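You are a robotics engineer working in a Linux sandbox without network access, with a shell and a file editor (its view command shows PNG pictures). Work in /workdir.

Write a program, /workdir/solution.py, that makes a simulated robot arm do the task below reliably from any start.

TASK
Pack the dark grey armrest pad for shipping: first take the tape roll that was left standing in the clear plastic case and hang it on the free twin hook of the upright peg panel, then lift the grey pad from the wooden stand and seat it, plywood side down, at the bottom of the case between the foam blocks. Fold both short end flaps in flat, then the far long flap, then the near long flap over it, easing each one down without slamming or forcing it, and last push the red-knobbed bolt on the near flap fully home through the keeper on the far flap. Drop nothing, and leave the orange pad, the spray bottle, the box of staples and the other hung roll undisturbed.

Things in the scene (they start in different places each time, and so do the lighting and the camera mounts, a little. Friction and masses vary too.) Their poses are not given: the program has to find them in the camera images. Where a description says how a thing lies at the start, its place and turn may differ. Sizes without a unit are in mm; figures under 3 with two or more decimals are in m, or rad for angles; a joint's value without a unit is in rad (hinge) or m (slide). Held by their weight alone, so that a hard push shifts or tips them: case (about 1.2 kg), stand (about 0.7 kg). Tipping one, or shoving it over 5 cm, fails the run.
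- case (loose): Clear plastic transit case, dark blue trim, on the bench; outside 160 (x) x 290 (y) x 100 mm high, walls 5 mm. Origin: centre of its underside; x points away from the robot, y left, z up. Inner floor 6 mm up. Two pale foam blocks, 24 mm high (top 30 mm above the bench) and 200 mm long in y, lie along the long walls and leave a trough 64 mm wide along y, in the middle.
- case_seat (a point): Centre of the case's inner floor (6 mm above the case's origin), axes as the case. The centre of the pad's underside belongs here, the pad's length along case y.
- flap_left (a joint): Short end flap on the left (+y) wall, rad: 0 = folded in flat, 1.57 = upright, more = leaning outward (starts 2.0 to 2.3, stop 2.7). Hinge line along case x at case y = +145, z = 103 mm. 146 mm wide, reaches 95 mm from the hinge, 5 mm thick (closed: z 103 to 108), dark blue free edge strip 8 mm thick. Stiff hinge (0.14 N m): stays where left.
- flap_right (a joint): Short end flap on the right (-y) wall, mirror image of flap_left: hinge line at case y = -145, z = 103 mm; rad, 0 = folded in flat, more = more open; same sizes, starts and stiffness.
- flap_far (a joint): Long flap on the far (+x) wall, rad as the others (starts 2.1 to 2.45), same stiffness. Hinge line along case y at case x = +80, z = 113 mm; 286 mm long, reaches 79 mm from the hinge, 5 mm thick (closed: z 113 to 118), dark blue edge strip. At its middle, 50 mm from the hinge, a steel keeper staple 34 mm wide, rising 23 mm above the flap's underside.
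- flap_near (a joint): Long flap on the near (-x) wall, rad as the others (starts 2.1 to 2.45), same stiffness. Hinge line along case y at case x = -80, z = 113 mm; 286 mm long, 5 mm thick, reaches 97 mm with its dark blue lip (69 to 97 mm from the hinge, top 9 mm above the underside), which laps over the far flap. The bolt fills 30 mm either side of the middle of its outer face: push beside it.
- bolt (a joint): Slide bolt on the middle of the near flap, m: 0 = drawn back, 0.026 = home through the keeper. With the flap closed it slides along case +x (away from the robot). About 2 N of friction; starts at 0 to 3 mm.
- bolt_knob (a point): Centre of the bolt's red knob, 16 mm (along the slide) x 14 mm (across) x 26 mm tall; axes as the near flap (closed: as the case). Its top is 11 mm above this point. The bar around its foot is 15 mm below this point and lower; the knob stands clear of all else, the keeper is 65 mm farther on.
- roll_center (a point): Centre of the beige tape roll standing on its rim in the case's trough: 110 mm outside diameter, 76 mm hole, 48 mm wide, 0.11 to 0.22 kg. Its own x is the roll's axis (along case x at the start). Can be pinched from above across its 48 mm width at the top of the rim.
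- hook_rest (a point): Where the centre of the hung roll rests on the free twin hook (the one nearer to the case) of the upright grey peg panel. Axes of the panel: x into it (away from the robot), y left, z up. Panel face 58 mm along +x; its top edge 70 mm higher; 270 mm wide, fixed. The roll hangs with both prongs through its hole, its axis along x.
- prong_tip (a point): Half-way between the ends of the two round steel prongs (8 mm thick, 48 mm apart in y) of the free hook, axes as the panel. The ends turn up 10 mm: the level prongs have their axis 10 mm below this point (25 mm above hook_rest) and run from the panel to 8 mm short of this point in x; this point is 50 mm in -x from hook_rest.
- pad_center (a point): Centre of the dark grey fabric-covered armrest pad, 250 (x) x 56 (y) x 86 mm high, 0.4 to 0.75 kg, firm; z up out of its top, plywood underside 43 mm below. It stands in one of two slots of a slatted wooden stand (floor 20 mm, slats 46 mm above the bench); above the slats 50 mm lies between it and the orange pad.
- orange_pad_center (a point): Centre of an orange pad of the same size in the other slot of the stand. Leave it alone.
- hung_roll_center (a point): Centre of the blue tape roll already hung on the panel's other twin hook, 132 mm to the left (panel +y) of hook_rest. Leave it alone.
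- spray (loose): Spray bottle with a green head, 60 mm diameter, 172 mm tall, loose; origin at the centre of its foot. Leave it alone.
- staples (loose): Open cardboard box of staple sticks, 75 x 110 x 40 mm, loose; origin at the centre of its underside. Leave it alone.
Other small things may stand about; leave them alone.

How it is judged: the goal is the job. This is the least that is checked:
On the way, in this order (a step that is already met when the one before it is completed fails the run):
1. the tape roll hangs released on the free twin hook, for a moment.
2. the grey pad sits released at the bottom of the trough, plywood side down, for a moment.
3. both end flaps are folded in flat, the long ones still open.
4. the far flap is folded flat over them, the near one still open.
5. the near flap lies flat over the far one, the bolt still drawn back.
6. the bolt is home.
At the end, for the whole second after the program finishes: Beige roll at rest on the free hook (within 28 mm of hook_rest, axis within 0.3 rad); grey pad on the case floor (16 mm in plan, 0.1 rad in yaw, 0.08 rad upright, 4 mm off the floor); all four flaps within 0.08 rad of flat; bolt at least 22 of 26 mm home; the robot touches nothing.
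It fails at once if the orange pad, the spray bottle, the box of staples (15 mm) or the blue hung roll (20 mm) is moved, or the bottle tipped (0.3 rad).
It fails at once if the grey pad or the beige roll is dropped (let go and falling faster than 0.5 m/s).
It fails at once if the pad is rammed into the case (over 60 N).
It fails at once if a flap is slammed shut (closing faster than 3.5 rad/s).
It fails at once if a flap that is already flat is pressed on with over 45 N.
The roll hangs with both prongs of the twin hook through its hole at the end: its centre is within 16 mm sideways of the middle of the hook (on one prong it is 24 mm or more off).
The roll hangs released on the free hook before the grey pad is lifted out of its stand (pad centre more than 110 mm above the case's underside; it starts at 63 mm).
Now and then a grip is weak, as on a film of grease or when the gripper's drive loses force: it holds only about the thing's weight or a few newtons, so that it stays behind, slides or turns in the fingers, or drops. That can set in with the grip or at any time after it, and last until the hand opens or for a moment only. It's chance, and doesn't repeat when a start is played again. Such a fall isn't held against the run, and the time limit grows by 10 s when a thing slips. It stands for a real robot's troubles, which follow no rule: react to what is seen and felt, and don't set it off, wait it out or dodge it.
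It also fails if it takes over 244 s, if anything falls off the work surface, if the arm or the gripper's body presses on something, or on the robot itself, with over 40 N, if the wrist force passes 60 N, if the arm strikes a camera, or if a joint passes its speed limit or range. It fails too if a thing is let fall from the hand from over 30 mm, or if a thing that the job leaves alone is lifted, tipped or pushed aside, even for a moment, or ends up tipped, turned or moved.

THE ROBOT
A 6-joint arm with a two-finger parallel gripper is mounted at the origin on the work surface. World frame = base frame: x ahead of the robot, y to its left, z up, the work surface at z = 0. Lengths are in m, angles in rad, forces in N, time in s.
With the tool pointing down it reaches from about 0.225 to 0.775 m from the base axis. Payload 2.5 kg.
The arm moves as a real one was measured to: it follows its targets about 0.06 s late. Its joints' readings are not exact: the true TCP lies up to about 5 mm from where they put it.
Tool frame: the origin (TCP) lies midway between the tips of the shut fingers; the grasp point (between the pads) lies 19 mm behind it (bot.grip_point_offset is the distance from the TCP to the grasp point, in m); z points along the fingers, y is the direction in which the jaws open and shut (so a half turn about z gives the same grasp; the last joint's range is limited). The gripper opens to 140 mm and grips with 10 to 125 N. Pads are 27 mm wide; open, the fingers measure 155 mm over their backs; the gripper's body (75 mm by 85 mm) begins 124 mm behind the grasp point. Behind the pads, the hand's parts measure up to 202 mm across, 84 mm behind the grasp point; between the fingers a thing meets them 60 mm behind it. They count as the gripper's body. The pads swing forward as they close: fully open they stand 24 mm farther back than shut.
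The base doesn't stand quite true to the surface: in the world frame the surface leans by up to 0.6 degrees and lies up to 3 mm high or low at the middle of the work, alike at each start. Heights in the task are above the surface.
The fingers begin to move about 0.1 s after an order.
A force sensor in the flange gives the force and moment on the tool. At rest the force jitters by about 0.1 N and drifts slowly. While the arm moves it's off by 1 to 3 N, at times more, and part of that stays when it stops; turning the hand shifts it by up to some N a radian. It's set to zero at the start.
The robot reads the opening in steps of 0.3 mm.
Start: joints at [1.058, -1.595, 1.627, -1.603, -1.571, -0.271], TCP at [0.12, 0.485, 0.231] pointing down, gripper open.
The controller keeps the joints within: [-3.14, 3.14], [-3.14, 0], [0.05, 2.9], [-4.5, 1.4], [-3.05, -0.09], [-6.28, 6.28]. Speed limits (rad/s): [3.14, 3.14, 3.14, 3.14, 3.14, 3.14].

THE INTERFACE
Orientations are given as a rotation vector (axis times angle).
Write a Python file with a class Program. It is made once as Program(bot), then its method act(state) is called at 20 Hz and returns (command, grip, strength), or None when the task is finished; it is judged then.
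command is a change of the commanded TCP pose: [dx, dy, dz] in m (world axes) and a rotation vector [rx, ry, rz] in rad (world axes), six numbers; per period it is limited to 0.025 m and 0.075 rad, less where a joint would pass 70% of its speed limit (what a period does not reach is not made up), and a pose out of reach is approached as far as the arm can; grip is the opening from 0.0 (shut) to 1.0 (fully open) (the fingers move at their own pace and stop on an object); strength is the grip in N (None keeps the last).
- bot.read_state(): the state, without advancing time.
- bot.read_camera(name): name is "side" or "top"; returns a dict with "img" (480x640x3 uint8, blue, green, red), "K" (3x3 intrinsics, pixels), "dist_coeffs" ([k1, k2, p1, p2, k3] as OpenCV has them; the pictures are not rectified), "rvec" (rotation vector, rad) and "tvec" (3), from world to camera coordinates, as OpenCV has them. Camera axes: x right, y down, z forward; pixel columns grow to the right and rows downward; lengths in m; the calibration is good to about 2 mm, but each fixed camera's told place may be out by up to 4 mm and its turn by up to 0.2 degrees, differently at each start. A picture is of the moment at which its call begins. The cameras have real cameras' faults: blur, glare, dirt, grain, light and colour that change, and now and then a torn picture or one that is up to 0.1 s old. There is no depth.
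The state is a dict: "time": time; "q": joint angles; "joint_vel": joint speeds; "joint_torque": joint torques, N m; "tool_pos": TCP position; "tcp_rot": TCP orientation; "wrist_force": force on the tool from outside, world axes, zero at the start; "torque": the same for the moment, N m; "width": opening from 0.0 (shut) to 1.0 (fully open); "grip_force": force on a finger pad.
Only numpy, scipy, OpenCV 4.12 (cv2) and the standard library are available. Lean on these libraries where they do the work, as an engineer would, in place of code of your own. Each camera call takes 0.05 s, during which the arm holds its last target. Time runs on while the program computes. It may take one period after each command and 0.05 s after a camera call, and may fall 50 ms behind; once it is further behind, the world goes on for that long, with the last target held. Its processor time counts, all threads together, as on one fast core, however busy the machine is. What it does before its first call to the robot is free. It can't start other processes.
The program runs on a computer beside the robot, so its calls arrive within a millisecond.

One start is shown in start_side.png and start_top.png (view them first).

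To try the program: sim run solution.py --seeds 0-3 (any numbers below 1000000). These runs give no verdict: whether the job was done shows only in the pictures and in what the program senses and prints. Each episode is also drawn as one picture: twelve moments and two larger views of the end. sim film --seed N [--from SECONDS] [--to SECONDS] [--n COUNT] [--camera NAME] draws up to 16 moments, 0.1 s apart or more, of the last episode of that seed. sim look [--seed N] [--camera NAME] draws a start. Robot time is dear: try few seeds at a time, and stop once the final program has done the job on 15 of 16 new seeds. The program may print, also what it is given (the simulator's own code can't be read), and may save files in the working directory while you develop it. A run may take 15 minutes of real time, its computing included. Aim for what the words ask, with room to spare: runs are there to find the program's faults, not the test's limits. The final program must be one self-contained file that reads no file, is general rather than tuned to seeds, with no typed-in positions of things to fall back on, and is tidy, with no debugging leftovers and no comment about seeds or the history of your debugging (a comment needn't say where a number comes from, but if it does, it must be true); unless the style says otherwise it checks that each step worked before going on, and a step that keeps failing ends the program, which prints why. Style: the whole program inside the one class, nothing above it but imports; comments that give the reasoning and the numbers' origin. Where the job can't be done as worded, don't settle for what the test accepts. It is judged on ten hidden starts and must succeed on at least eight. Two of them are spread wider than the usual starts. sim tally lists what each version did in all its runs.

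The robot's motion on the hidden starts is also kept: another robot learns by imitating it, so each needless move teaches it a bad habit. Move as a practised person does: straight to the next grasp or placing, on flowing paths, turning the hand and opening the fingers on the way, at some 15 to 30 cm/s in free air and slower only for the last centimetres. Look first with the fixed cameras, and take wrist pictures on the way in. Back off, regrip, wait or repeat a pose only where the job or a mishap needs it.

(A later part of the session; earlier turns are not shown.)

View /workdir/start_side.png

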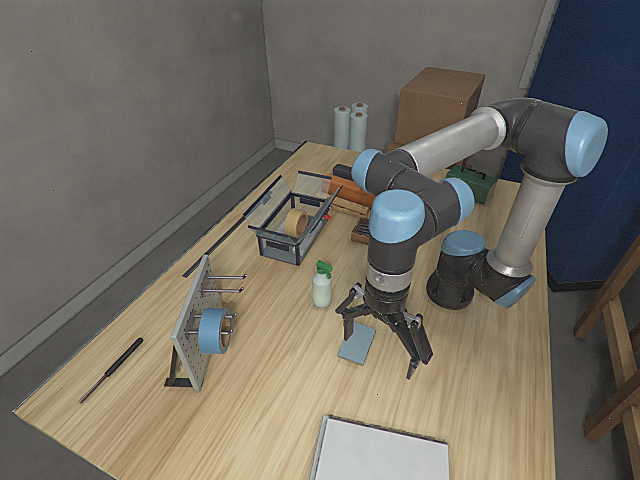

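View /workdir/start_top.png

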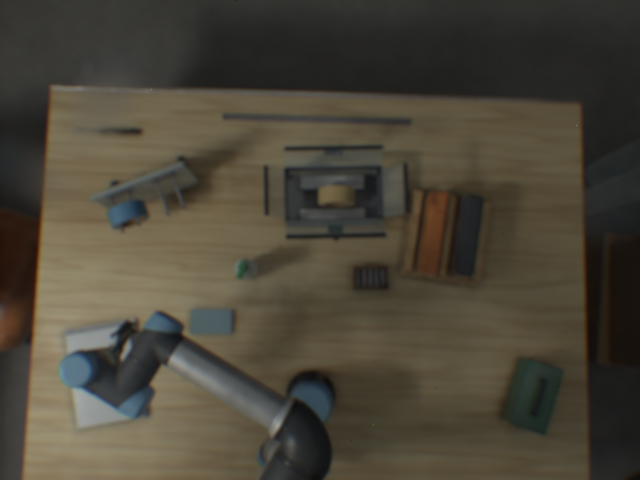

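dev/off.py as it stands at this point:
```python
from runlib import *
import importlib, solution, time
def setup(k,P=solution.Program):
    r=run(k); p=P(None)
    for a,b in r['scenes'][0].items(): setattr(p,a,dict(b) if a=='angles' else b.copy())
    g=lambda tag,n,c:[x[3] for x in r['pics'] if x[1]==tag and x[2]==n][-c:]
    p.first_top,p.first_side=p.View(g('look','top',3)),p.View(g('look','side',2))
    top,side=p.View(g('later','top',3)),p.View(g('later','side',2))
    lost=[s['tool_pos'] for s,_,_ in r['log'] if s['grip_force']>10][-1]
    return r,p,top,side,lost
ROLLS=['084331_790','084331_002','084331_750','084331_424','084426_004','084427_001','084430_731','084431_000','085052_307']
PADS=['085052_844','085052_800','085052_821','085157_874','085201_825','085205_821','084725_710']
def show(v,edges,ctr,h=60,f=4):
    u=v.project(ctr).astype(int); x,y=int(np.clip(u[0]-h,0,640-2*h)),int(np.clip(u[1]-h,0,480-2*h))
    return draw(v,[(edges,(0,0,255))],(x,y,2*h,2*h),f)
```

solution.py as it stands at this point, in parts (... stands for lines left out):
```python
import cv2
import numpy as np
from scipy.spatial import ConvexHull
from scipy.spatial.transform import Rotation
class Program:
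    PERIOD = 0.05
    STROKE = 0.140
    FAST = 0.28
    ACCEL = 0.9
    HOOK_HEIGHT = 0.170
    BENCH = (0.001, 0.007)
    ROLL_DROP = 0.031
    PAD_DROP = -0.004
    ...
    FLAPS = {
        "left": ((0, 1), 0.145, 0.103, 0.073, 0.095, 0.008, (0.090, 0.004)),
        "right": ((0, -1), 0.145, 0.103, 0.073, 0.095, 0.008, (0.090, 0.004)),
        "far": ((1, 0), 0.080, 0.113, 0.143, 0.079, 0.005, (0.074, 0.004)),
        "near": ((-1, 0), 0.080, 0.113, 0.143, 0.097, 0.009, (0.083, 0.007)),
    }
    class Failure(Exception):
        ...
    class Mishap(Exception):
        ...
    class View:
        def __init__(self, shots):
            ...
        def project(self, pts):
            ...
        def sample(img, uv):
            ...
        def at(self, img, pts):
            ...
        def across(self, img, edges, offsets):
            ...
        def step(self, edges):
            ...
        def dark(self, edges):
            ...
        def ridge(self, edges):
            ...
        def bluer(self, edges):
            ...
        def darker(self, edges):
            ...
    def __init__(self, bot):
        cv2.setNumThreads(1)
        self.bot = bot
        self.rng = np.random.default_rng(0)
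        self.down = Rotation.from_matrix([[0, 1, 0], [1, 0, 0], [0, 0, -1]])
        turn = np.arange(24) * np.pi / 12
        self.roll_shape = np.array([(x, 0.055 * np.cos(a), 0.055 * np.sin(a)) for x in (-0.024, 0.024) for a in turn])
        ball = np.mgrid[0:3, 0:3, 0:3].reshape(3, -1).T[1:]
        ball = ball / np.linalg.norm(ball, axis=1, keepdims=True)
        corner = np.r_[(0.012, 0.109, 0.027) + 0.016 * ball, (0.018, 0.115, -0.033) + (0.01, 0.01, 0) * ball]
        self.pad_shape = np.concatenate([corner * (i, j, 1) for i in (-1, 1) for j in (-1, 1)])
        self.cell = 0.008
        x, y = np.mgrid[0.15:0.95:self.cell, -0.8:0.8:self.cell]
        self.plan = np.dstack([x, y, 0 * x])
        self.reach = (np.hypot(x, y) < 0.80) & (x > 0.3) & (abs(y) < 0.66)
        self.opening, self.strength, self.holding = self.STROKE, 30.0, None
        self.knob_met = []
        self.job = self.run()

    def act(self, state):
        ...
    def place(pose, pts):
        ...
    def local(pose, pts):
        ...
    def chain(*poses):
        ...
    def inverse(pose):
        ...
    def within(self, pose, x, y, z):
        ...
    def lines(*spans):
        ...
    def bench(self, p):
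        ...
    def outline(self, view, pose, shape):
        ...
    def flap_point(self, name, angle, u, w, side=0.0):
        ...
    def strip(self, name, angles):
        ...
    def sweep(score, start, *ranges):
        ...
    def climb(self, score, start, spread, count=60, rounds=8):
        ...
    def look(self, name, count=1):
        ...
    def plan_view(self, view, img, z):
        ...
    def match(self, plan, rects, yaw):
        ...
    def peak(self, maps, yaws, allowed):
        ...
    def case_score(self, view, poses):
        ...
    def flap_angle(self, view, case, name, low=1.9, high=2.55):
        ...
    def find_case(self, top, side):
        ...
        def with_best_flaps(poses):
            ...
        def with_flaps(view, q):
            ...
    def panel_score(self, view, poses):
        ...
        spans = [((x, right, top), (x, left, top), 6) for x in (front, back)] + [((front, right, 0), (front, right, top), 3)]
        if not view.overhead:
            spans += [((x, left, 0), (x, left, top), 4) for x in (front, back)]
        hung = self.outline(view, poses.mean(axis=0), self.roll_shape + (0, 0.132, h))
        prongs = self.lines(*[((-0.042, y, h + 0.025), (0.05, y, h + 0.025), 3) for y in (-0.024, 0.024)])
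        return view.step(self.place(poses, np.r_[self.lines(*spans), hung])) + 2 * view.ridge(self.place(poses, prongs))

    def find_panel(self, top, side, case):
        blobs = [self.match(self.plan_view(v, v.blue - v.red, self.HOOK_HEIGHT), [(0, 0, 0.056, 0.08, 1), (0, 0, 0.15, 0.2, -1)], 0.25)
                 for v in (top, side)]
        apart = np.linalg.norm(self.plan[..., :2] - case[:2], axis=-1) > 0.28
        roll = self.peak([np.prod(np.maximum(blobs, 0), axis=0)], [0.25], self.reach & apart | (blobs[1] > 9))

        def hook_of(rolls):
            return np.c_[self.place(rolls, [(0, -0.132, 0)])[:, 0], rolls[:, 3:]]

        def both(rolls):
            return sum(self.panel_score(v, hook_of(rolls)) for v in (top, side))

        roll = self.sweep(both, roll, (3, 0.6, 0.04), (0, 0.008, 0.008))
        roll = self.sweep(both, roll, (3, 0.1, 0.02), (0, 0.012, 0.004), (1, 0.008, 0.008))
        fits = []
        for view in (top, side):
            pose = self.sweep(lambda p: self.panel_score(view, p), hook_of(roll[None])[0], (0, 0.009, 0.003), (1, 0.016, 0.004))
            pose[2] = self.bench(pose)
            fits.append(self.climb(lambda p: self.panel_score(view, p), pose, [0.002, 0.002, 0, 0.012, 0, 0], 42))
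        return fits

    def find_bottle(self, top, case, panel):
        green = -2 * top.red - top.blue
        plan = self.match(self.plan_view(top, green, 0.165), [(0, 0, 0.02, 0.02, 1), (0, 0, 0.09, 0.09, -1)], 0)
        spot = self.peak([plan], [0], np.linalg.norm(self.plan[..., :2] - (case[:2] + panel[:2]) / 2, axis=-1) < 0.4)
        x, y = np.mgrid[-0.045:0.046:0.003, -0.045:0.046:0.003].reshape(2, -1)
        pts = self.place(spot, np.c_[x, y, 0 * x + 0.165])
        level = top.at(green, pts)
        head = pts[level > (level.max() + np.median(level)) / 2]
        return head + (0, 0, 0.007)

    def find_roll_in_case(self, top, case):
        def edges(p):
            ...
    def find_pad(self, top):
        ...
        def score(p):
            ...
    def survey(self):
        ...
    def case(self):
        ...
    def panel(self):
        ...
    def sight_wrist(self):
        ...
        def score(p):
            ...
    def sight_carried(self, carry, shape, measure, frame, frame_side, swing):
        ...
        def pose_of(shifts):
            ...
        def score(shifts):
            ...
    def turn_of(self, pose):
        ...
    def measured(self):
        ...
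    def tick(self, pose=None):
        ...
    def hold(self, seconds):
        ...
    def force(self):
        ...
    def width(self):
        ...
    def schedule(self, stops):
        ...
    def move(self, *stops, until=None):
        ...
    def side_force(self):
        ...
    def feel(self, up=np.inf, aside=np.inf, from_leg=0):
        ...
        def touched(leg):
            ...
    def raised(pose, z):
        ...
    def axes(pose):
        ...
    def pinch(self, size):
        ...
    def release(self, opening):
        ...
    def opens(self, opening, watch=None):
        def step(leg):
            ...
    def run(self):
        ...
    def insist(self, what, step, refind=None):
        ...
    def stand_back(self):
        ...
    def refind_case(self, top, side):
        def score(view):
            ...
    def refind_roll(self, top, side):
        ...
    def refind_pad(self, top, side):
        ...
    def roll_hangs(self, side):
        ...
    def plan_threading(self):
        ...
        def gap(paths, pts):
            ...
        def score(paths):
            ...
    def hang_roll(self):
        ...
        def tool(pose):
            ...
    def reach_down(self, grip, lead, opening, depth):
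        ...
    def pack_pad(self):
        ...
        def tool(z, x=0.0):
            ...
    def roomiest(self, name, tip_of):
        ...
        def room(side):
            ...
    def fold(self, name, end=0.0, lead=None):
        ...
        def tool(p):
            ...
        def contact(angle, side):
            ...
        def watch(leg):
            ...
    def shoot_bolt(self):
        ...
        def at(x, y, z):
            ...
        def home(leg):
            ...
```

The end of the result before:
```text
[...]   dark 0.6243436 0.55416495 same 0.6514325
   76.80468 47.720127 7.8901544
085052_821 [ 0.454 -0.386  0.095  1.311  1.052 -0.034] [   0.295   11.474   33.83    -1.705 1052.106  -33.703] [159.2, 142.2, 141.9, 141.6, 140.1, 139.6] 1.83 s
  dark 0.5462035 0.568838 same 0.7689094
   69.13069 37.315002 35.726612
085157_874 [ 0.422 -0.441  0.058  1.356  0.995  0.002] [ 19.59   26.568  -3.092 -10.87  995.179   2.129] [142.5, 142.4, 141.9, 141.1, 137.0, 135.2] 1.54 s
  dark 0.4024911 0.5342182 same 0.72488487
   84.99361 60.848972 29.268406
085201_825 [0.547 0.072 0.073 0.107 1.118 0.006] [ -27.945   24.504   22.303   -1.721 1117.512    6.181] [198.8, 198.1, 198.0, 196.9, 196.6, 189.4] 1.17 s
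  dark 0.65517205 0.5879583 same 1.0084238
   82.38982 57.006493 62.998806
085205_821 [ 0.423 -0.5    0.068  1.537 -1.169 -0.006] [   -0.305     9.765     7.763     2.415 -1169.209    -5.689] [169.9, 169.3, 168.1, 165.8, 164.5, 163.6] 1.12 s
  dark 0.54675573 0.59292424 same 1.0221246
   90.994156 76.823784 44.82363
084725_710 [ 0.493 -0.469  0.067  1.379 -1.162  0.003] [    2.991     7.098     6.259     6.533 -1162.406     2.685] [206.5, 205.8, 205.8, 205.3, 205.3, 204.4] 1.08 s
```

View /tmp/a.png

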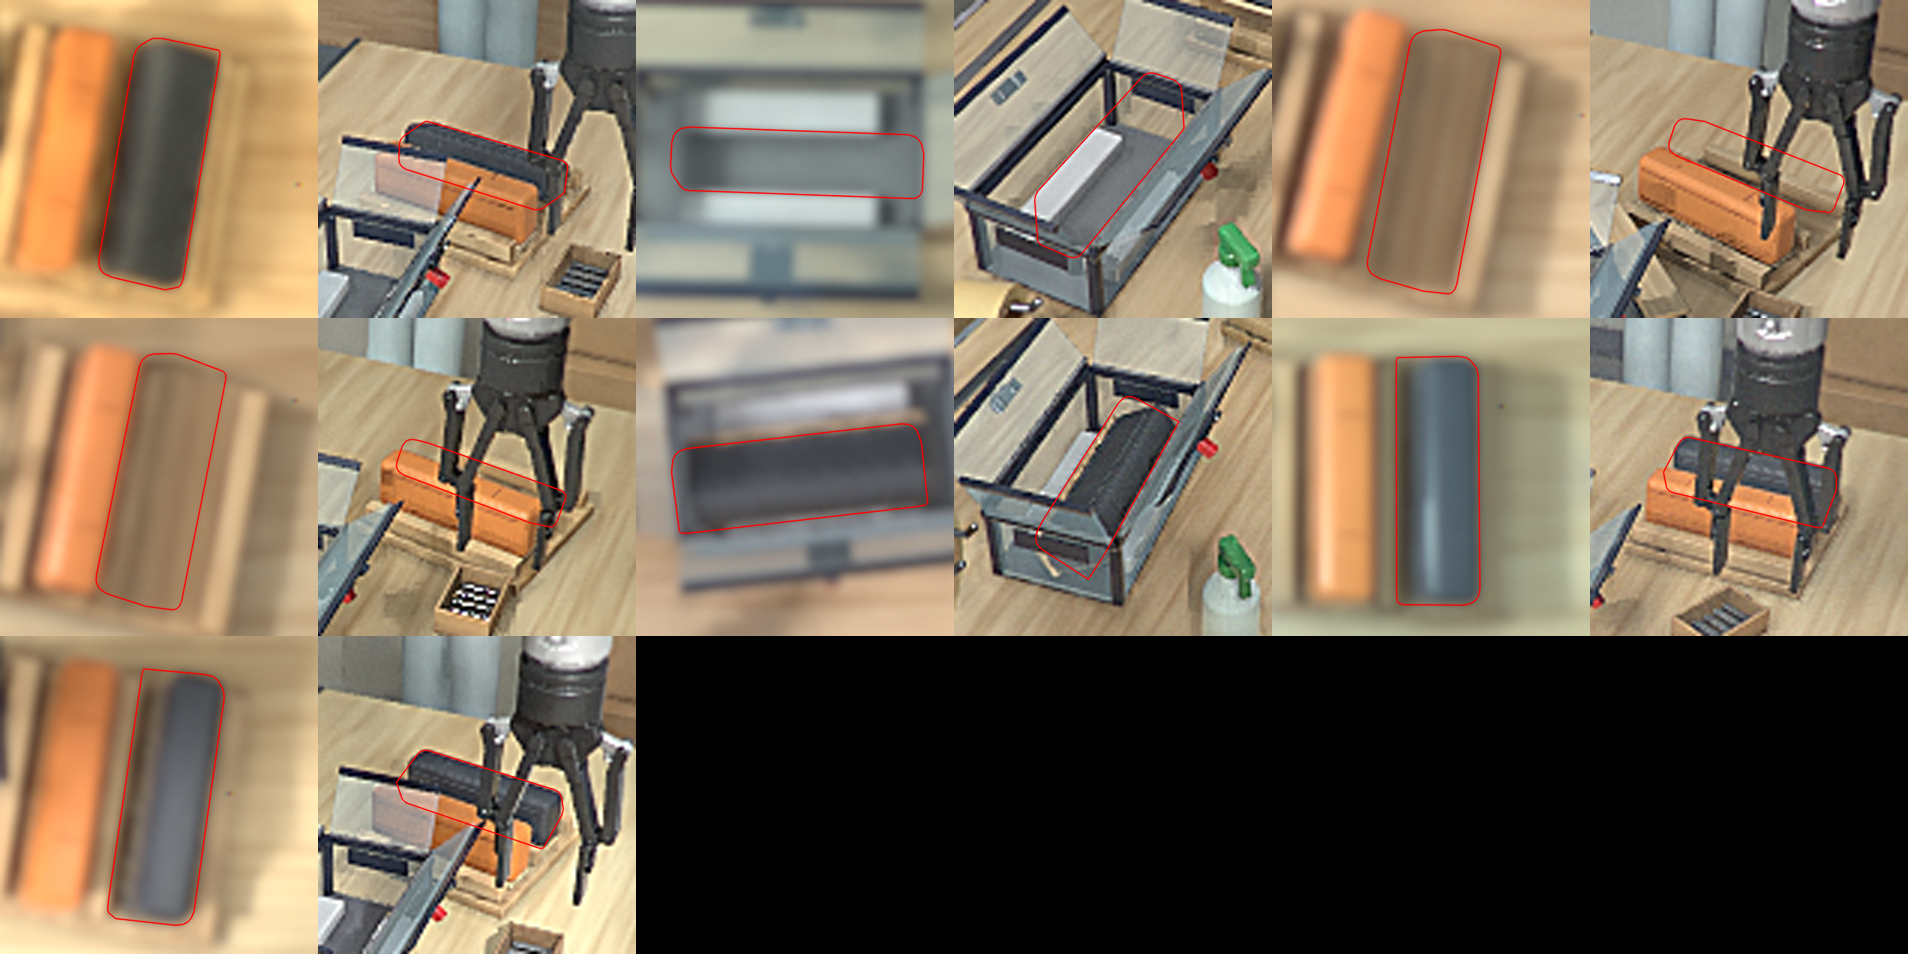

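```bash
cd /workdir/dev && cat > starts.py <<'E'
from off import *
def starts():
    out=[]
    for f in sorted(glob.glob('/workdir/data/run_*')):
        r=pickle.load(open(f,'rb'))
        if 'scenes' not in r: continue
        g=lambda n:[x[3] for x in r['pics'] if x[1]=='look' and x[2]==n]
        out.append((f[-14:-4],dict(top=g('top'),side=g('side'))))
    return out
E
python3 - <<'E'
import sys; sys.path.insert(0,'/workdir/dev')
from starts import *
c=load(0); print(type(c), c.keys() if isinstance(c,dict) else len(c))
for k,v in (c.items() if isinstance(c,dict) else []): print(k,type(v),len(v))
for f in sorted(glob.glob('/workdir/data/run_*')):
    r=pickle.load(open(f,'rb'))
    if 'scenes' in r:
        s=r['scenes'][0]; print(f[-14:-4],s['panel_top'][[0,1,3]],s['panel_side'][[0,1,3]],((s['panel_top']-s['panel_side'])-(s['case_top']-s['case_side']))[[0,1,3]]*1000)
E
```

```text
<class 'dict'> dict_keys(['state', 'off', 'side', 'top'])
state <class 'dict'> 10
Traceback (most recent call last):
  File "<stdin>", line 4, in <module>
TypeError: object of type 'float' has no len()
```

```bash
cd /workdir/dev && cat >> starts.py <<'E'
def allstarts():
    return [('cap%d'%i,load(i)) for i in range(24)]+starts()
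class Bot:
    def __init__(s,c): s.c=c; s.n=dict(top=0,side=0)
    def read_camera(s,n):
        L=s.c[n]; L=L if isinstance(L,list) else [L]; s.n[n]+=1; return L[(s.n[n]-1)%len(L)]
E
cat > t25.py <<'E'
from starts import *
L=[]
for k,c in starts():
    p=solution.Program(Bot(c)); p.survey()
    print(k,p.panel_top[[0,1,3]],p.panel_side[[0,1,3]],((p.panel_top-p.panel_side)-(p.case_top-p.case_side))[[0,1,3]]*1000)
    h=.17
    E=p.lines(((.058,-.069,h+.07),(.058,.201,h+.07),1),*[((-0.042,y,h+.025),(.058,y,h+.025),1) for y in(-.024,.024)])
    L+=[show(v,p.place(q,E),p.place(q,(0,.06,h)),50,3) for v,q in((p.first_top,p.panel_top),(p.first_side,p.panel_side))]
cv2.imwrite('/tmp/a.png',grid(L[:36],6))
E
python3 t25.py
```

View /tmp/a.png

```text
084331_002 [0.41  0.311 0.123] [0.415 0.312 0.126] [ -0.232   1.353 -13.455]
084331_424 [ 0.54   0.395 -0.094] [ 0.539  0.411 -0.127] [-5.813 -3.207 32.788]
084331_750 [0.455 0.356 0.196] [0.461 0.356 0.209] [ 2.914  5.581 -8.128]
084331_790 [0.49  0.405 0.354] [0.497 0.394 0.36 ] [ 1.459  1.542 -8.782]
084426_004 [0.567 0.302 0.362] [0.565 0.296 0.33 ] [ 3.89   8.515 31.746]
084427_001 [0.593 0.346 0.284] [0.592 0.346 0.289] [ -1.765   9.421 -10.024]
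084430_731 [0.504 0.474 0.293] [0.511 0.475 0.299] [  0.497   0.456 -10.882]
084431_000 [0.59  0.33  0.392] [0.582 0.326 0.4  ] [-1.378  5.493 -8.124]
084725_140 [0.402 0.429 0.14 ] [0.401 0.431 0.152] [  1.899   6.782 -11.561]
084725_710 [0.419 0.329 0.11 ] [0.418 0.329 0.118] [-0.383  0.995 -8.687]
084725_757 [0.491 0.289 0.315] [0.491 0.293 0.323] [-0.428  4.971 -3.683]
084725_821 [0.441 0.302 0.297] [0.432 0.296 0.304] [-2.075  7.974 -7.865]
085052_307 [0.475 0.459 0.113] [0.47  0.459 0.119] [ -0.904  10.102 -11.865]
085052_800 [0.483 0.448 0.261] [0.488 0.44  0.267] [  0.868   6.364 -10.002]
085052_821 [0.544 0.439 0.146] [0.539 0.438 0.159] [ -1.454   8.756 -12.362]
085052_844 [0.471 0.288 0.305] [0.469 0.291 0.302] [-1.711  5.893 -1.777]
085157_874 [0.644 0.266 0.143] [0.65  0.263 0.142] [-2.494  6.965 -8.445]
085201_825 [0.596 0.36  0.345] [0.598 0.36  0.349] [-0.108  4.268 -1.991]
085202_090 [0.56  0.325 0.113] [0.559 0.325 0.125] [ -2.019   5.386 -10.194]
085205_821 [0.465 0.481 0.241] [0.467 0.484 0.248] [ -1.422   3.683 -12.572]
```

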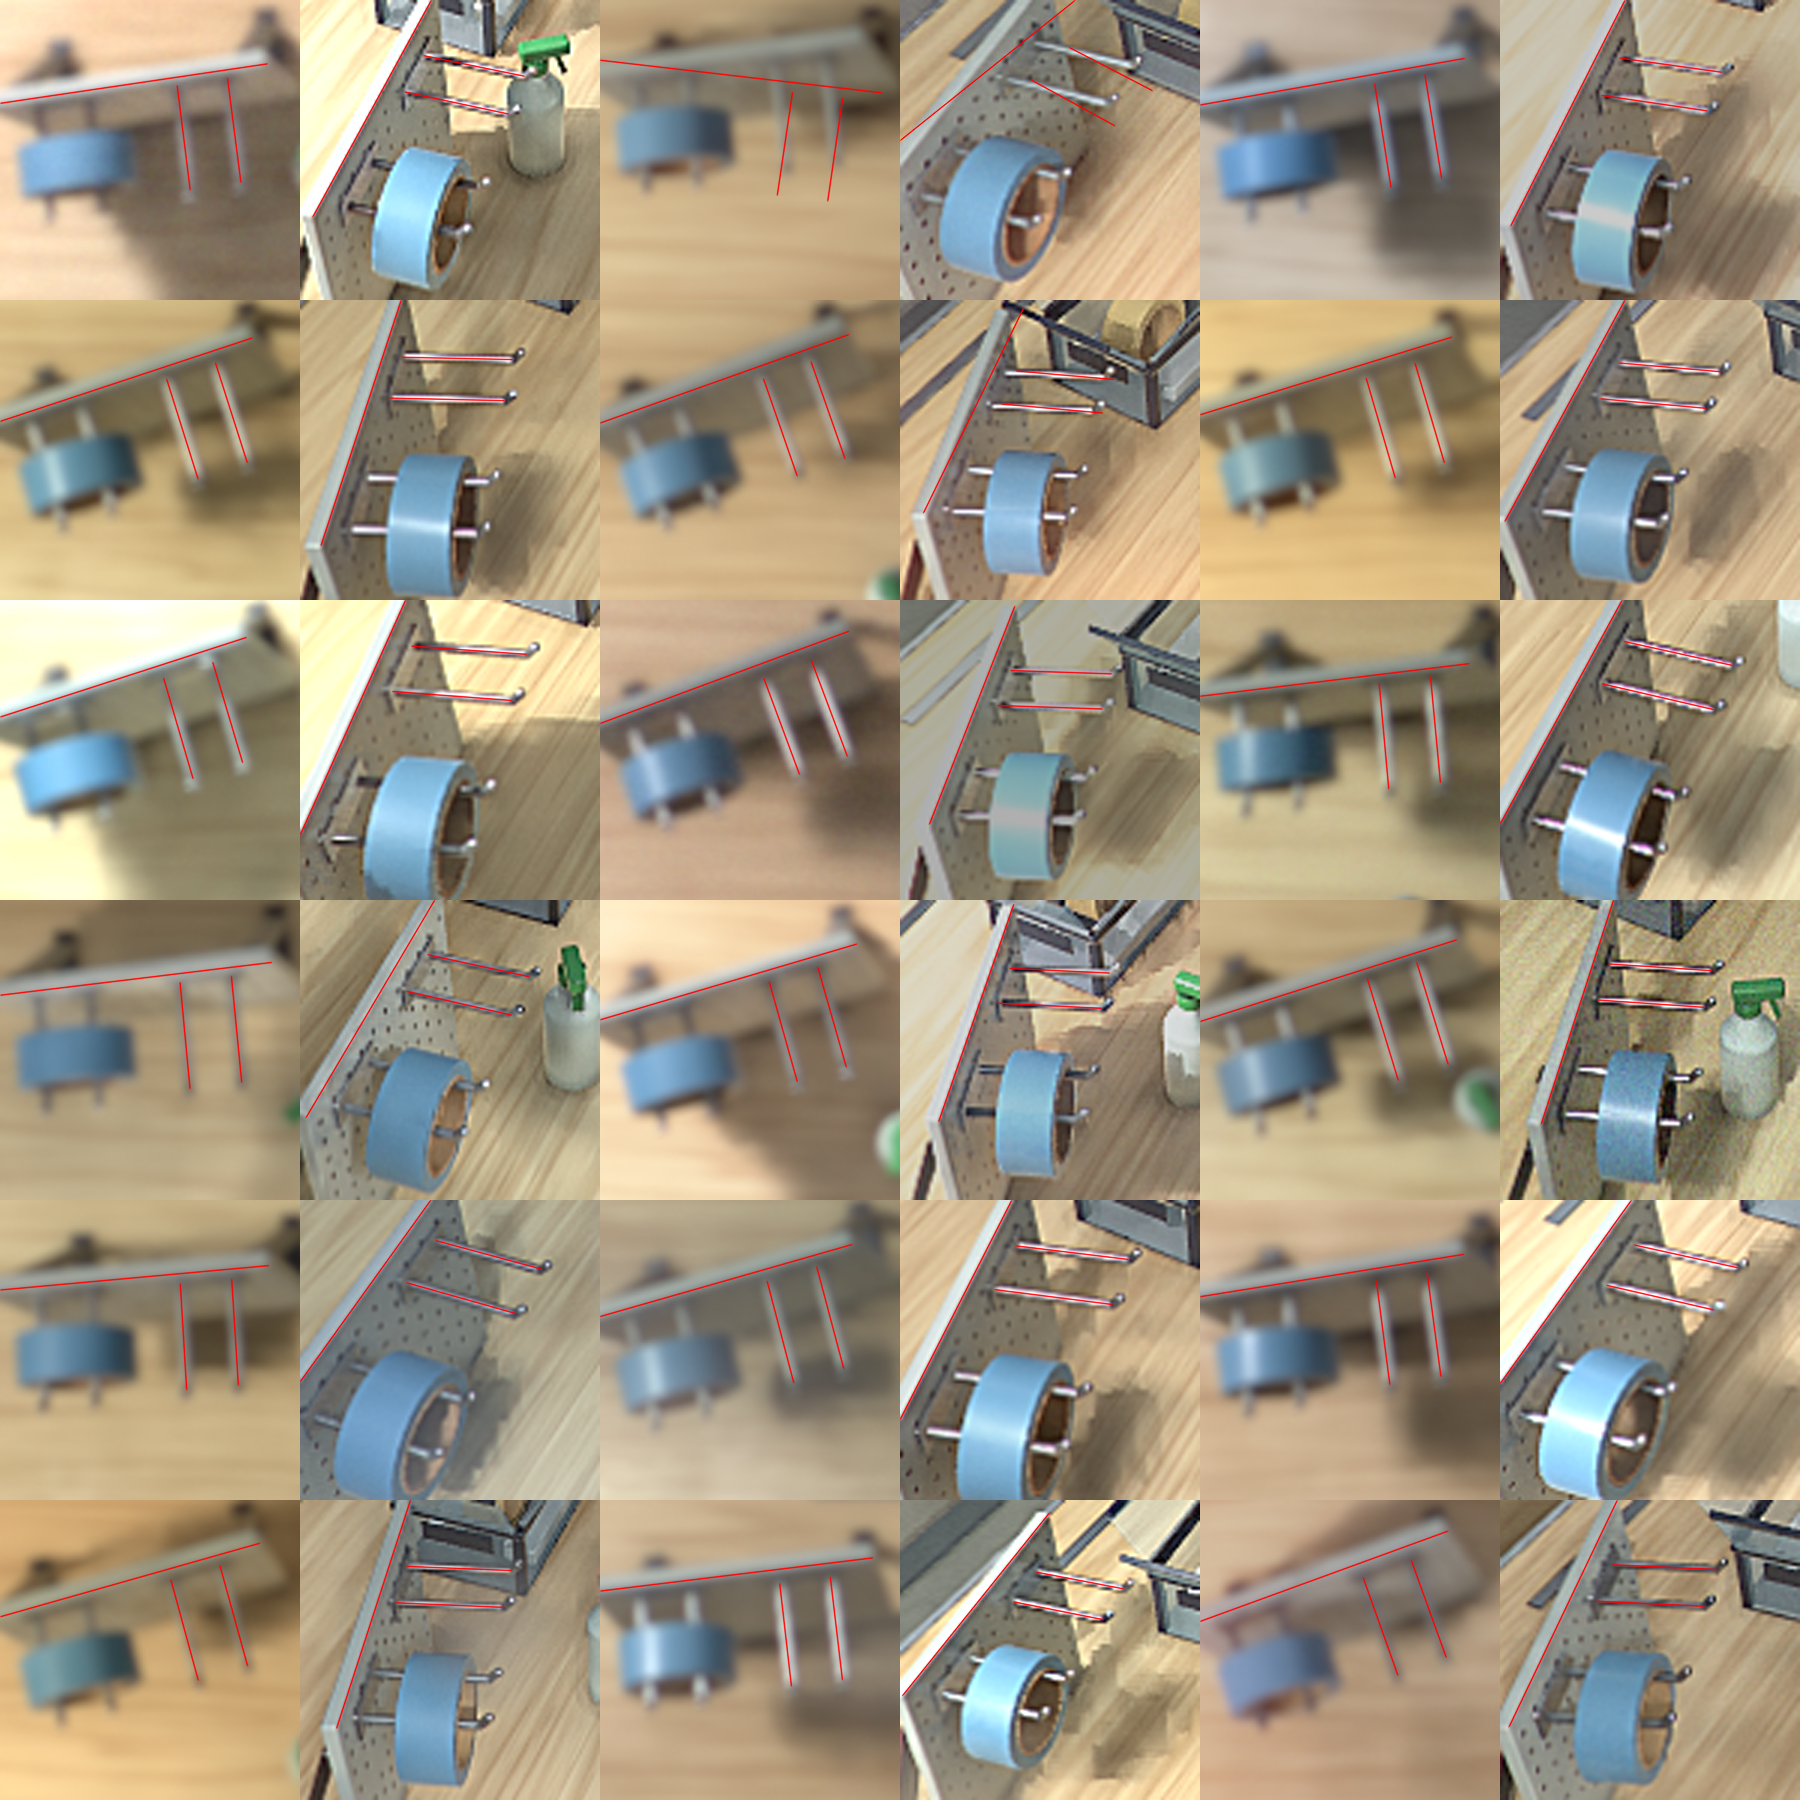

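```bash
cd /workdir && python3 - <<'E'
s=open('solution.py').read()
i=s.index("    def find_panel(self"); j=s.index("    def find_bottle")
s=s[:i]+'''    def find_panel(self, top, side, case):
        h, views = self.HOOK_HEIGHT, (top, side)
        blobs = [self.match(self.plan_view(v, v.blue - v.red, h), [(0, 0, 0.056, 0.08, 1), (0, 0, 0.15, 0.2, -1)], 0.25)
                 for v in views]
        apart = np.linalg.norm(self.plan[..., :2] - case[:2], axis=-1) > 0.28
        spot = self.peak([np.prod(np.maximum(blobs, 0), axis=0)], [0.25], self.reach & apart)
        rolls = []
        for view in views:
            rim = self.outline(view, spot, self.roll_shape + (0, 0, h))
            rolls.append(self.sweep(lambda p: view.bluer(self.place(p, rim)), spot, (0, 0.021, 0.003), (1, 0.024, 0.003)))

        def hooks(roll, turns):
            return np.c_[self.place(roll + turns, [(0, -0.132, 0)])[:, 0], roll[3:] + turns[:, 3:]]

        def both(turns):
            return sum(self.panel_score(v, hooks(roll, turns)) for v, roll in zip(views, rolls))
        turn = self.sweep(both, np.zeros(6), (3, 0.6, 0.015), (0, 0.004, 0.004))
        fits = []
        for view, roll in zip(views, rolls):
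            pose = hooks(roll, turn[None])[0]
            pose[2] = self.bench(pose)
            pose = self.sweep(lambda p: self.panel_score(view, p), pose, (0, 0.006, 0.002), (1, 0.009, 0.003), (3, 0.02, 0.02))
            fits.append(self.climb(lambda p: self.panel_score(view, p), pose, [0.0015, 0.0015, 0, 0.01, 0, 0], 42))
        return fits

'''+s[j:]
s=s.replace("self.reach = (np.hypot(x, y) < 0.80) & (x > 0.3) & (abs(y) < 0.66)","self.reach = (np.hypot(x, y) < 0.88) & (x > 0.27) & (x < 0.8) & (abs(y) < 0.72)")
open('solution.py','w').write(s)
E
cd dev; cat > t26.py <<'E'
from starts import *
for k,c in allstarts():
    R=[];T=[]
    for sd in range(3):
        p=solution.Program(Bot(c)); p.rng=np.random.default_rng(sd); t=time.process_time(); p.survey(); T.append(time.process_time()-t)
        R.append(np.r_[p.case_top[[0,1,3]],p.case_side[[0,1,3]],p.panel_top[[0,1,3]],p.panel_side[[0,1,3]],p.pad[[0,1,3]],p.roll[:2],list(p.angles.values())])
    R=np.array(R); top,side=p.first_top,p.first_side
    e=p.place(p.pad,p.outline(top,p.pad,np.maximum(p.pad_shape,(-1,-1,-.017))))
    print('%-11s'%k,R[0][[0,1,2,6,7,8,12,13,14]].round(2),'c',((p.case_top-p.case_side)[[0,1,3]]*1000).round(),'p-c',(((p.panel_top-p.panel_side)-(p.case_top-p.case_side))[[0,1,3]]*1000).round(),'var',(np.ptp(R,axis=0)*1000).round().astype(int),
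      'sc %.0f %.0f %.0f %.0f %.0f'%(p.case_score(top,p.case_top),p.case_score(side,p.case_side),p.panel_score(top,p.panel_top[None])[0],p.panel_score(side,p.panel_side[None])[0],top.bluer(e)),'%.2f'%min(T))
E
python3 t26.py
```

```text
cap0        [ 0.6   0.07 -0.12  0.51  0.46  0.1   0.53 -0.28  1.58] c [ 8. -7.  2.] p-c [ 1.  9. -7.] var [0 0 0 0 0 3 0 0 1 0 0 2 0 0 0 0 0 4 4 3 3] sc 122 158 213 498 108 0.40
cap1        [ 0.56  0.09  0.11  0.45  0.43  0.26  0.58 -0.36  1.43] c [-1.  8.  3.] p-c [-0. -1. -8.] var [0 0 0 0 0 2 0 0 1 0 0 0 0 0 0 0 0 2 7 7 7] sc 136 163 206 438 101 0.42
cap2        [ 0.61  0.01  0.08  0.51  0.39  0.27  0.41 -0.47  1.23] c [-1. -5.  8.] p-c [ 1.  4. -5.] var [0 0 1 0 1 1 1 0 3 0 0 1 0 0 0 0 0 2 2 7 5] sc 135 155 266 533 122 0.61
cap3        [ 0.57 -0.1  -0.1   0.4   0.43  0.14  0.52 -0.35  1.62] c [ -1. -10.  -3.] p-c [ 2.  7. -8.] var [ 0  0  1  0  0  2  0  0  0  0  0  1  0  0  2  0  0  4  4 15  9] sc 128 152 264 508 93 0.48
cap4        [ 0.59 -0.03  0.09  0.49  0.44  0.2   0.43 -0.43  1.47] c [-3. -9. -2.] p-c [ 15.   8. -15.] var [0 0 0 0 0 0 0 0 1 0 0 1 0 0 0 0 0 3 4 7 5] sc 134 146 223 545 119 0.95
cap5        [ 0.57 -0.07 -0.12  0.56  0.27  0.26  0.42 -0.47  1.09] c [-3. -6. -2.] p-c [ 1.  6. -6.] var [0 0 1 0 0 1 0 0 2 0 0 0 0 0 0 0 0 1 2 7 6] sc 141 146 214 349 98 0.76
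cap6        [ 0.55 -0.15 -0.03  0.48  0.39  0.36  0.44 -0.46  1.6 ] c [-4. -4.  6.] p-c [-1.  0. -5.] var [ 0  0  0  0  0  2  0  0  1  0  0  0  0  0  1  0  0  4  8 12  6] sc 137 158 226 452 109 0.59
cap7        [ 0.58  0.01 -0.06  0.5   0.33  0.18  0.51 -0.33  1.27] c [-3. -6.  6.] p-c [ 0.  4. -4.] var [0 0 1 0 0 2 0 0 1 0 0 2 0 0 2 0 0 3 5 9 5] sc 130 154 241 434 124 0.63
cap8        [ 0.6  -0.05 -0.01  0.6   0.35  0.12  0.41 -0.48  1.34] c [ 1. -0.  1.] p-c [  1.   5. -10.] var [ 0  0  1  0  0  0  0  0  0  0  0  1  0  0  1  0  0  3  3 11  5] sc 131 149 233 435 132 0.72
cap9        [ 0.58 -0.12  0.02  0.5   0.31  0.31  0.39 -0.44  1.17] c [  7. -17.  -5.] p-c [  0.  10. -10.] var [0 0 0 0 0 1 0 0 0 0 0 0 0 0 1 0 0 4 4 6 3] sc 131 145 222 412 98 0.61
cap10       [ 0.54 -0.12  0.03  0.52  0.41  0.23  0.45 -0.54  1.26] c [  0. -14.   2.] p-c [  2.  10. -10.] var [ 1  0  0  0  0  3  0  0  1  0  0  0  0  0  1  0  0  9  7 13 11] sc 122 136 240 441 115 0.73
cap11       [ 0.54 -0.11 -0.11  0.52  0.35  0.25  0.49 -0.51  1.59] c [-11.  -5.   2.] p-c [ 0.  7. -9.] var [0 0 1 0 0 2 0 0 0 0 0 1 0 0 1 0 0 8 8 4 4] sc 122 151 167 425 72 0.65
cap12       [ 0.58  0.07 -0.08  0.48  0.49  0.26  0.51 -0.35  1.54] c [-1. -5. -2.] p-c [ 3.  3. -9.] var [ 0  0  1  0  0  2  0  0  2  0  0  1  0  0  2  0  0  3  4 12  4] sc 147 176 237 469 104 0.75
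cap13       [ 0.64  0.02 -0.06  0.5   0.39  0.34  0.43 -0.35  1.45] c [ 7. -5. -2.] p-c [-1.  6. -2.] var [0 0 0 0 0 1 0 0 0 0 0 1 0 0 1 0 0 2 4 6 4] sc 134 175 221 443 104 0.78
cap14       [ 0.61  0.02  0.09  0.47  0.37  0.12  0.6  -0.37  1.23] c [-5. -1. -0.] p-c [ 1.  5. -7.] var [ 0  0  1  0  0  0  0  0  0  0  0  1  0  0  1  0  0  3  2 12  4] sc 134 158 234 482 97 0.63
cap15       [ 0.58 -0.03 -0.11  0.57  0.28  0.35  0.43 -0.39  1.18] c [ 3. -3. -2.] p-c [-2.  6. -4.] var [ 0  1  2  0  0  2  0  0  2  0  0  1  0  0  1  0  0 15 11  9  6] sc 143 136 241 382 108 0.50
cap16       [ 0.53 -0.13 -0.04  0.54  0.37  0.31  0.44 -0.45  1.34] c [ -9.  -4. -10.] p-c [ 4.  3. -1.] var [ 0  0  1  0  1  2  0  0  1  0  0  1  1  0  3  0  0  5 10  7  5] sc 130 150 220 372 112 0.58
cap17       [ 0.58  0.02 -0.03  0.61  0.33  0.28  0.46 -0.48  1.55] c [-9.  5.  1.] p-c [-1.  4. -5.] var [ 0  0  0  0  0  0  0  0  1  0  0  0  0  0  0  0  0  0  2 10  7] sc 127 157 212 380 101 0.66
cap18       [ 0.62 -0.04 -0.1   0.49  0.29  0.32  0.56 -0.44  1.58] c [ 1. -8. -5.] p-c [-0.  5. -1.] var [0 0 1 0 0 1 0 0 0 0 0 0 0 0 2 0 0 1 2 9 3] sc 135 152 227 366 100 0.66
cap19       [ 0.56  0.02 -0.1   0.53  0.38  0.23  0.42 -0.32  1.23] c [-5.  2. -0.] p-c [-0.  5. -4.] var [0 0 1 0 0 1 0 0 1 0 0 0 0 0 0 0 0 1 3 4 2] sc 133 166 252 466 116 0.77
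cap20       [ 0.56 -0.06  0.01  0.44  0.36  0.18  0.48 -0.45  1.34] c [-6. -6. -2.] p-c [ 2.  5. -6.] var [0 0 1 0 0 0 0 0 2 0 0 1 0 0 1 0 0 5 8 6 7] sc 128 148 270 503 121 0.51
cap21       [ 0.63 -0.1  -0.1   0.44  0.3   0.3   0.38 -0.46  1.16] c [12. -2.  1.] p-c [ -3.   8. -10.] var [0 0 0 0 0 1 0 0 1 0 0 1 0 0 0 0 0 2 5 9 3] sc 132 141 250 424 121 0.75
cap22       [ 0.56 -0.1   0.03  0.42  0.33  0.11  0.49 -0.48  1.37] c [ 1. -1. -1.] p-c [ 0.  1. -6.] var [0 0 1 0 0 1 0 0 0 0 0 0 0 0 0 0 0 6 7 8 3] sc 136 158 216 385 90 0.61
cap23       [ 0.64 -0.04 -0.09  0.45  0.39  0.2   0.49 -0.4   1.45] c [  3. -11.  -3.] p-c [ 2.  9. -3.] var [0 0 1 0 0 1 0 1 3 0 0 1 0 0 2 0 0 6 6 6 5] sc 123 152 238 446 109 0.64
084331_002  [ 0.58 -0.04  0.02  0.41  0.31  0.12  0.48 -0.34  1.84] c [-4. -3.  9.] p-c [  0.   1. -10.] var [0 0 0 0 0 1 0 0 2 0 0 0 0 0 1 0 0 1 4 3 3] sc 139 150 231 432 112 0.59
084331_424  [ 0.58  0.09 -0.04  0.57  0.4   0.16  0.42 -0.44  1.68] c [  8. -13.  -1.] p-c [-0.  8.  2.] var [ 0  0  1  0  0  1  0  0  1  0  0  1  0  0  0  0  0 10  7  2  1] sc 126 160 221 442 119 0.81
084331_750  [ 0.6  -0.1   0.05  0.46  0.36  0.2   0.56 -0.42  1.24] c [-9. -5. -4.] p-c [ 4.  6. -5.] var [ 0  0  0  0  0  1  0  0  2  0  0  1  0  0  1  0  0  7 10 15  8] sc 134 146 250 390 113 0.43
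084331_790  [ 0.61 -0.03 -0.04  0.49  0.41  0.36  0.5  -0.36  1.52] c [-9.  9.  3.] p-c [ 2.  2. -4.] var [0 0 1 0 0 0 0 0 2 0 0 0 0 0 0 0 0 4 4 5 3] sc 138 152 270 482 124 0.67
084426_004  [ 0.63 -0.01 -0.1   0.57  0.3   0.4   0.52 -0.39  1.52] c [-2. -3. -2.] p-c [-1.  7.  2.] var [ 0  1  2  0  0  1  0  0  3  0  0  0  0  0  1  0  0 16 12  9  7] sc 125 148 242 414 107 0.58
084427_001  [ 0.55 -0.02 -0.05  0.59  0.35  0.28  0.47 -0.45  1.3 ] c [  3. -10.   3.] p-c [-1. 10. -8.] var [0 0 1 0 0 2 0 0 0 0 0 0 0 0 1 0 0 4 2 9 6] sc 130 144 251 442 128 0.43
084430_731  [ 0.62  0.1   0.03  0.5   0.47  0.29  0.56 -0.34  1.67] c [-9. -2.  5.] p-c [  1.   0. -11.] var [0 0 0 0 0 1 0 0 2 0 0 1 0 0 1 0 0 5 5 4 5] sc 148 175 245 492 112 0.61
084431_000  [ 0.56  0.02 -0.01  0.59  0.33  0.39  0.55 -0.42  1.57] c [ 9. -1.  0.] p-c [-12.   1.  -1.] var [0 0 1 0 0 0 0 0 2 0 0 4 0 0 1 0 0 4 5 8 6] sc 133 151 262 235 114 0.37
084725_140  [ 0.57 -0.1  -0.1   0.4   0.43  0.14  0.52 -0.35  1.61] c [ -1. -10.  -2.] p-c [  2.   7. -10.] var [ 1  0  1  0  0  1  0  0  1  0  0  1  0  0  0  0  0  5  3 19 10] sc 128 152 265 507 95 0.40
084725_710  [ 0.56 -0.1   0.03  0.42  0.33  0.11  0.49 -0.48  1.37] c [ 1. -1. -1.] p-c [ 0.  1. -6.] var [0 0 1 0 0 1 0 0 1 0 0 0 0 0 2 0 0 6 9 6 5] sc 137 159 216 386 92 0.42
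084725_757  [ 0.62 -0.04 -0.1   0.49  0.29  0.32  0.56 -0.44  1.58] c [ 1. -8. -6.] p-c [-0.  5. -1.] var [0 0 1 0 0 3 0 0 1 0 0 0 0 0 1 0 0 3 3 9 4] sc 134 152 227 366 100 0.43
084725_821  [ 0.63 -0.1  -0.1   0.44  0.3   0.3   0.38 -0.46  1.16] c [12. -3.  0.] p-c [-2.  8. -9.] var [0 0 0 0 0 1 0 0 2 0 0 0 0 0 1 0 0 2 4 6 3] sc 132 142 250 425 121 0.37
085052_307  [ 0.62 -0.04 -0.06  0.48  0.46  0.11  0.56 -0.37  1.65] c [  6. -10.   4.] p-c [-1. 10. -9.] var [0 0 1 0 0 1 0 0 0 0 0 1 0 0 1 0 0 1 3 7 2] sc 134 140 232 413 126 0.39
085052_800  [ 0.55  0.1  -0.04  0.48  0.45  0.26  0.47 -0.29  1.5 ] c [-6.  2.  3.] p-c [ 1.  6. -9.] var [0 0 0 0 0 1 0 0 1 0 0 0 0 0 2 0 0 3 1 8 5] sc 127 171 236 520 93 0.37
085052_821  [ 0.6   0.04  0.08  0.54  0.44  0.15  0.45 -0.4   1.31] c [ 7. -8. -1.] p-c [ -2.   9. -12.] var [0 0 0 0 0 1 0 0 0 0 0 0 0 0 0 0 0 8 9 2 1] sc 137 156 269 541 115 0.38
085052_844  [ 0.59 -0.04  0.03  0.47  0.29  0.31  0.53 -0.44  1.4 ] c [ 3. -8.  2.] p-c [-1.  6.  4.] var [ 0  0  2  0  0  2  0  0  2  0  0  4  0  0  0  0  0  1  2 18  5] sc 130 149 232 382 103 0.43
085157_874  [ 0.6  -0.04  0.05  0.64  0.27  0.14  0.4  -0.47  1.37] c [-3. -4.  8.] p-c [-2.  7. -7.] var [0 0 0 0 0 2 0 0 1 0 0 1 0 0 1 0 0 3 3 7 5] sc 130 153 255 421 113 0.42
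085201_825  [ 0.57  0.05  0.11  0.6   0.36  0.34  0.42 -0.49  1.3 ] c [-3. -5. -2.] p-c [ 0.  5. -0.] var [0 0 0 0 0 1 0 0 3 0 0 0 0 0 1 0 0 6 5 3 3] sc 130 170 205 406 83 0.53
085202_090  [ 0.62 -0.14  0.03  0.56  0.33  0.11  0.46 -0.51  1.48] c [ 3. -5. -4.] p-c [-2.  6. -8.] var [0 0 1 1 0 8 0 0 2 0 0 0 0 0 0 0 0 2 2 6 2] sc 132 146 242 443 117 0.53
085205_821  [ 0.63 -0.06  0.11  0.47  0.48  0.24  0.42 -0.51  1.53] c [-1. -6.  4.] p-c [ -1.   4. -11.] var [0 0 1 0 0 1 0 0 1 0 0 1 0 0 0 0 0 2 5 3 4] sc 117 142 253 504 116 0.39
```

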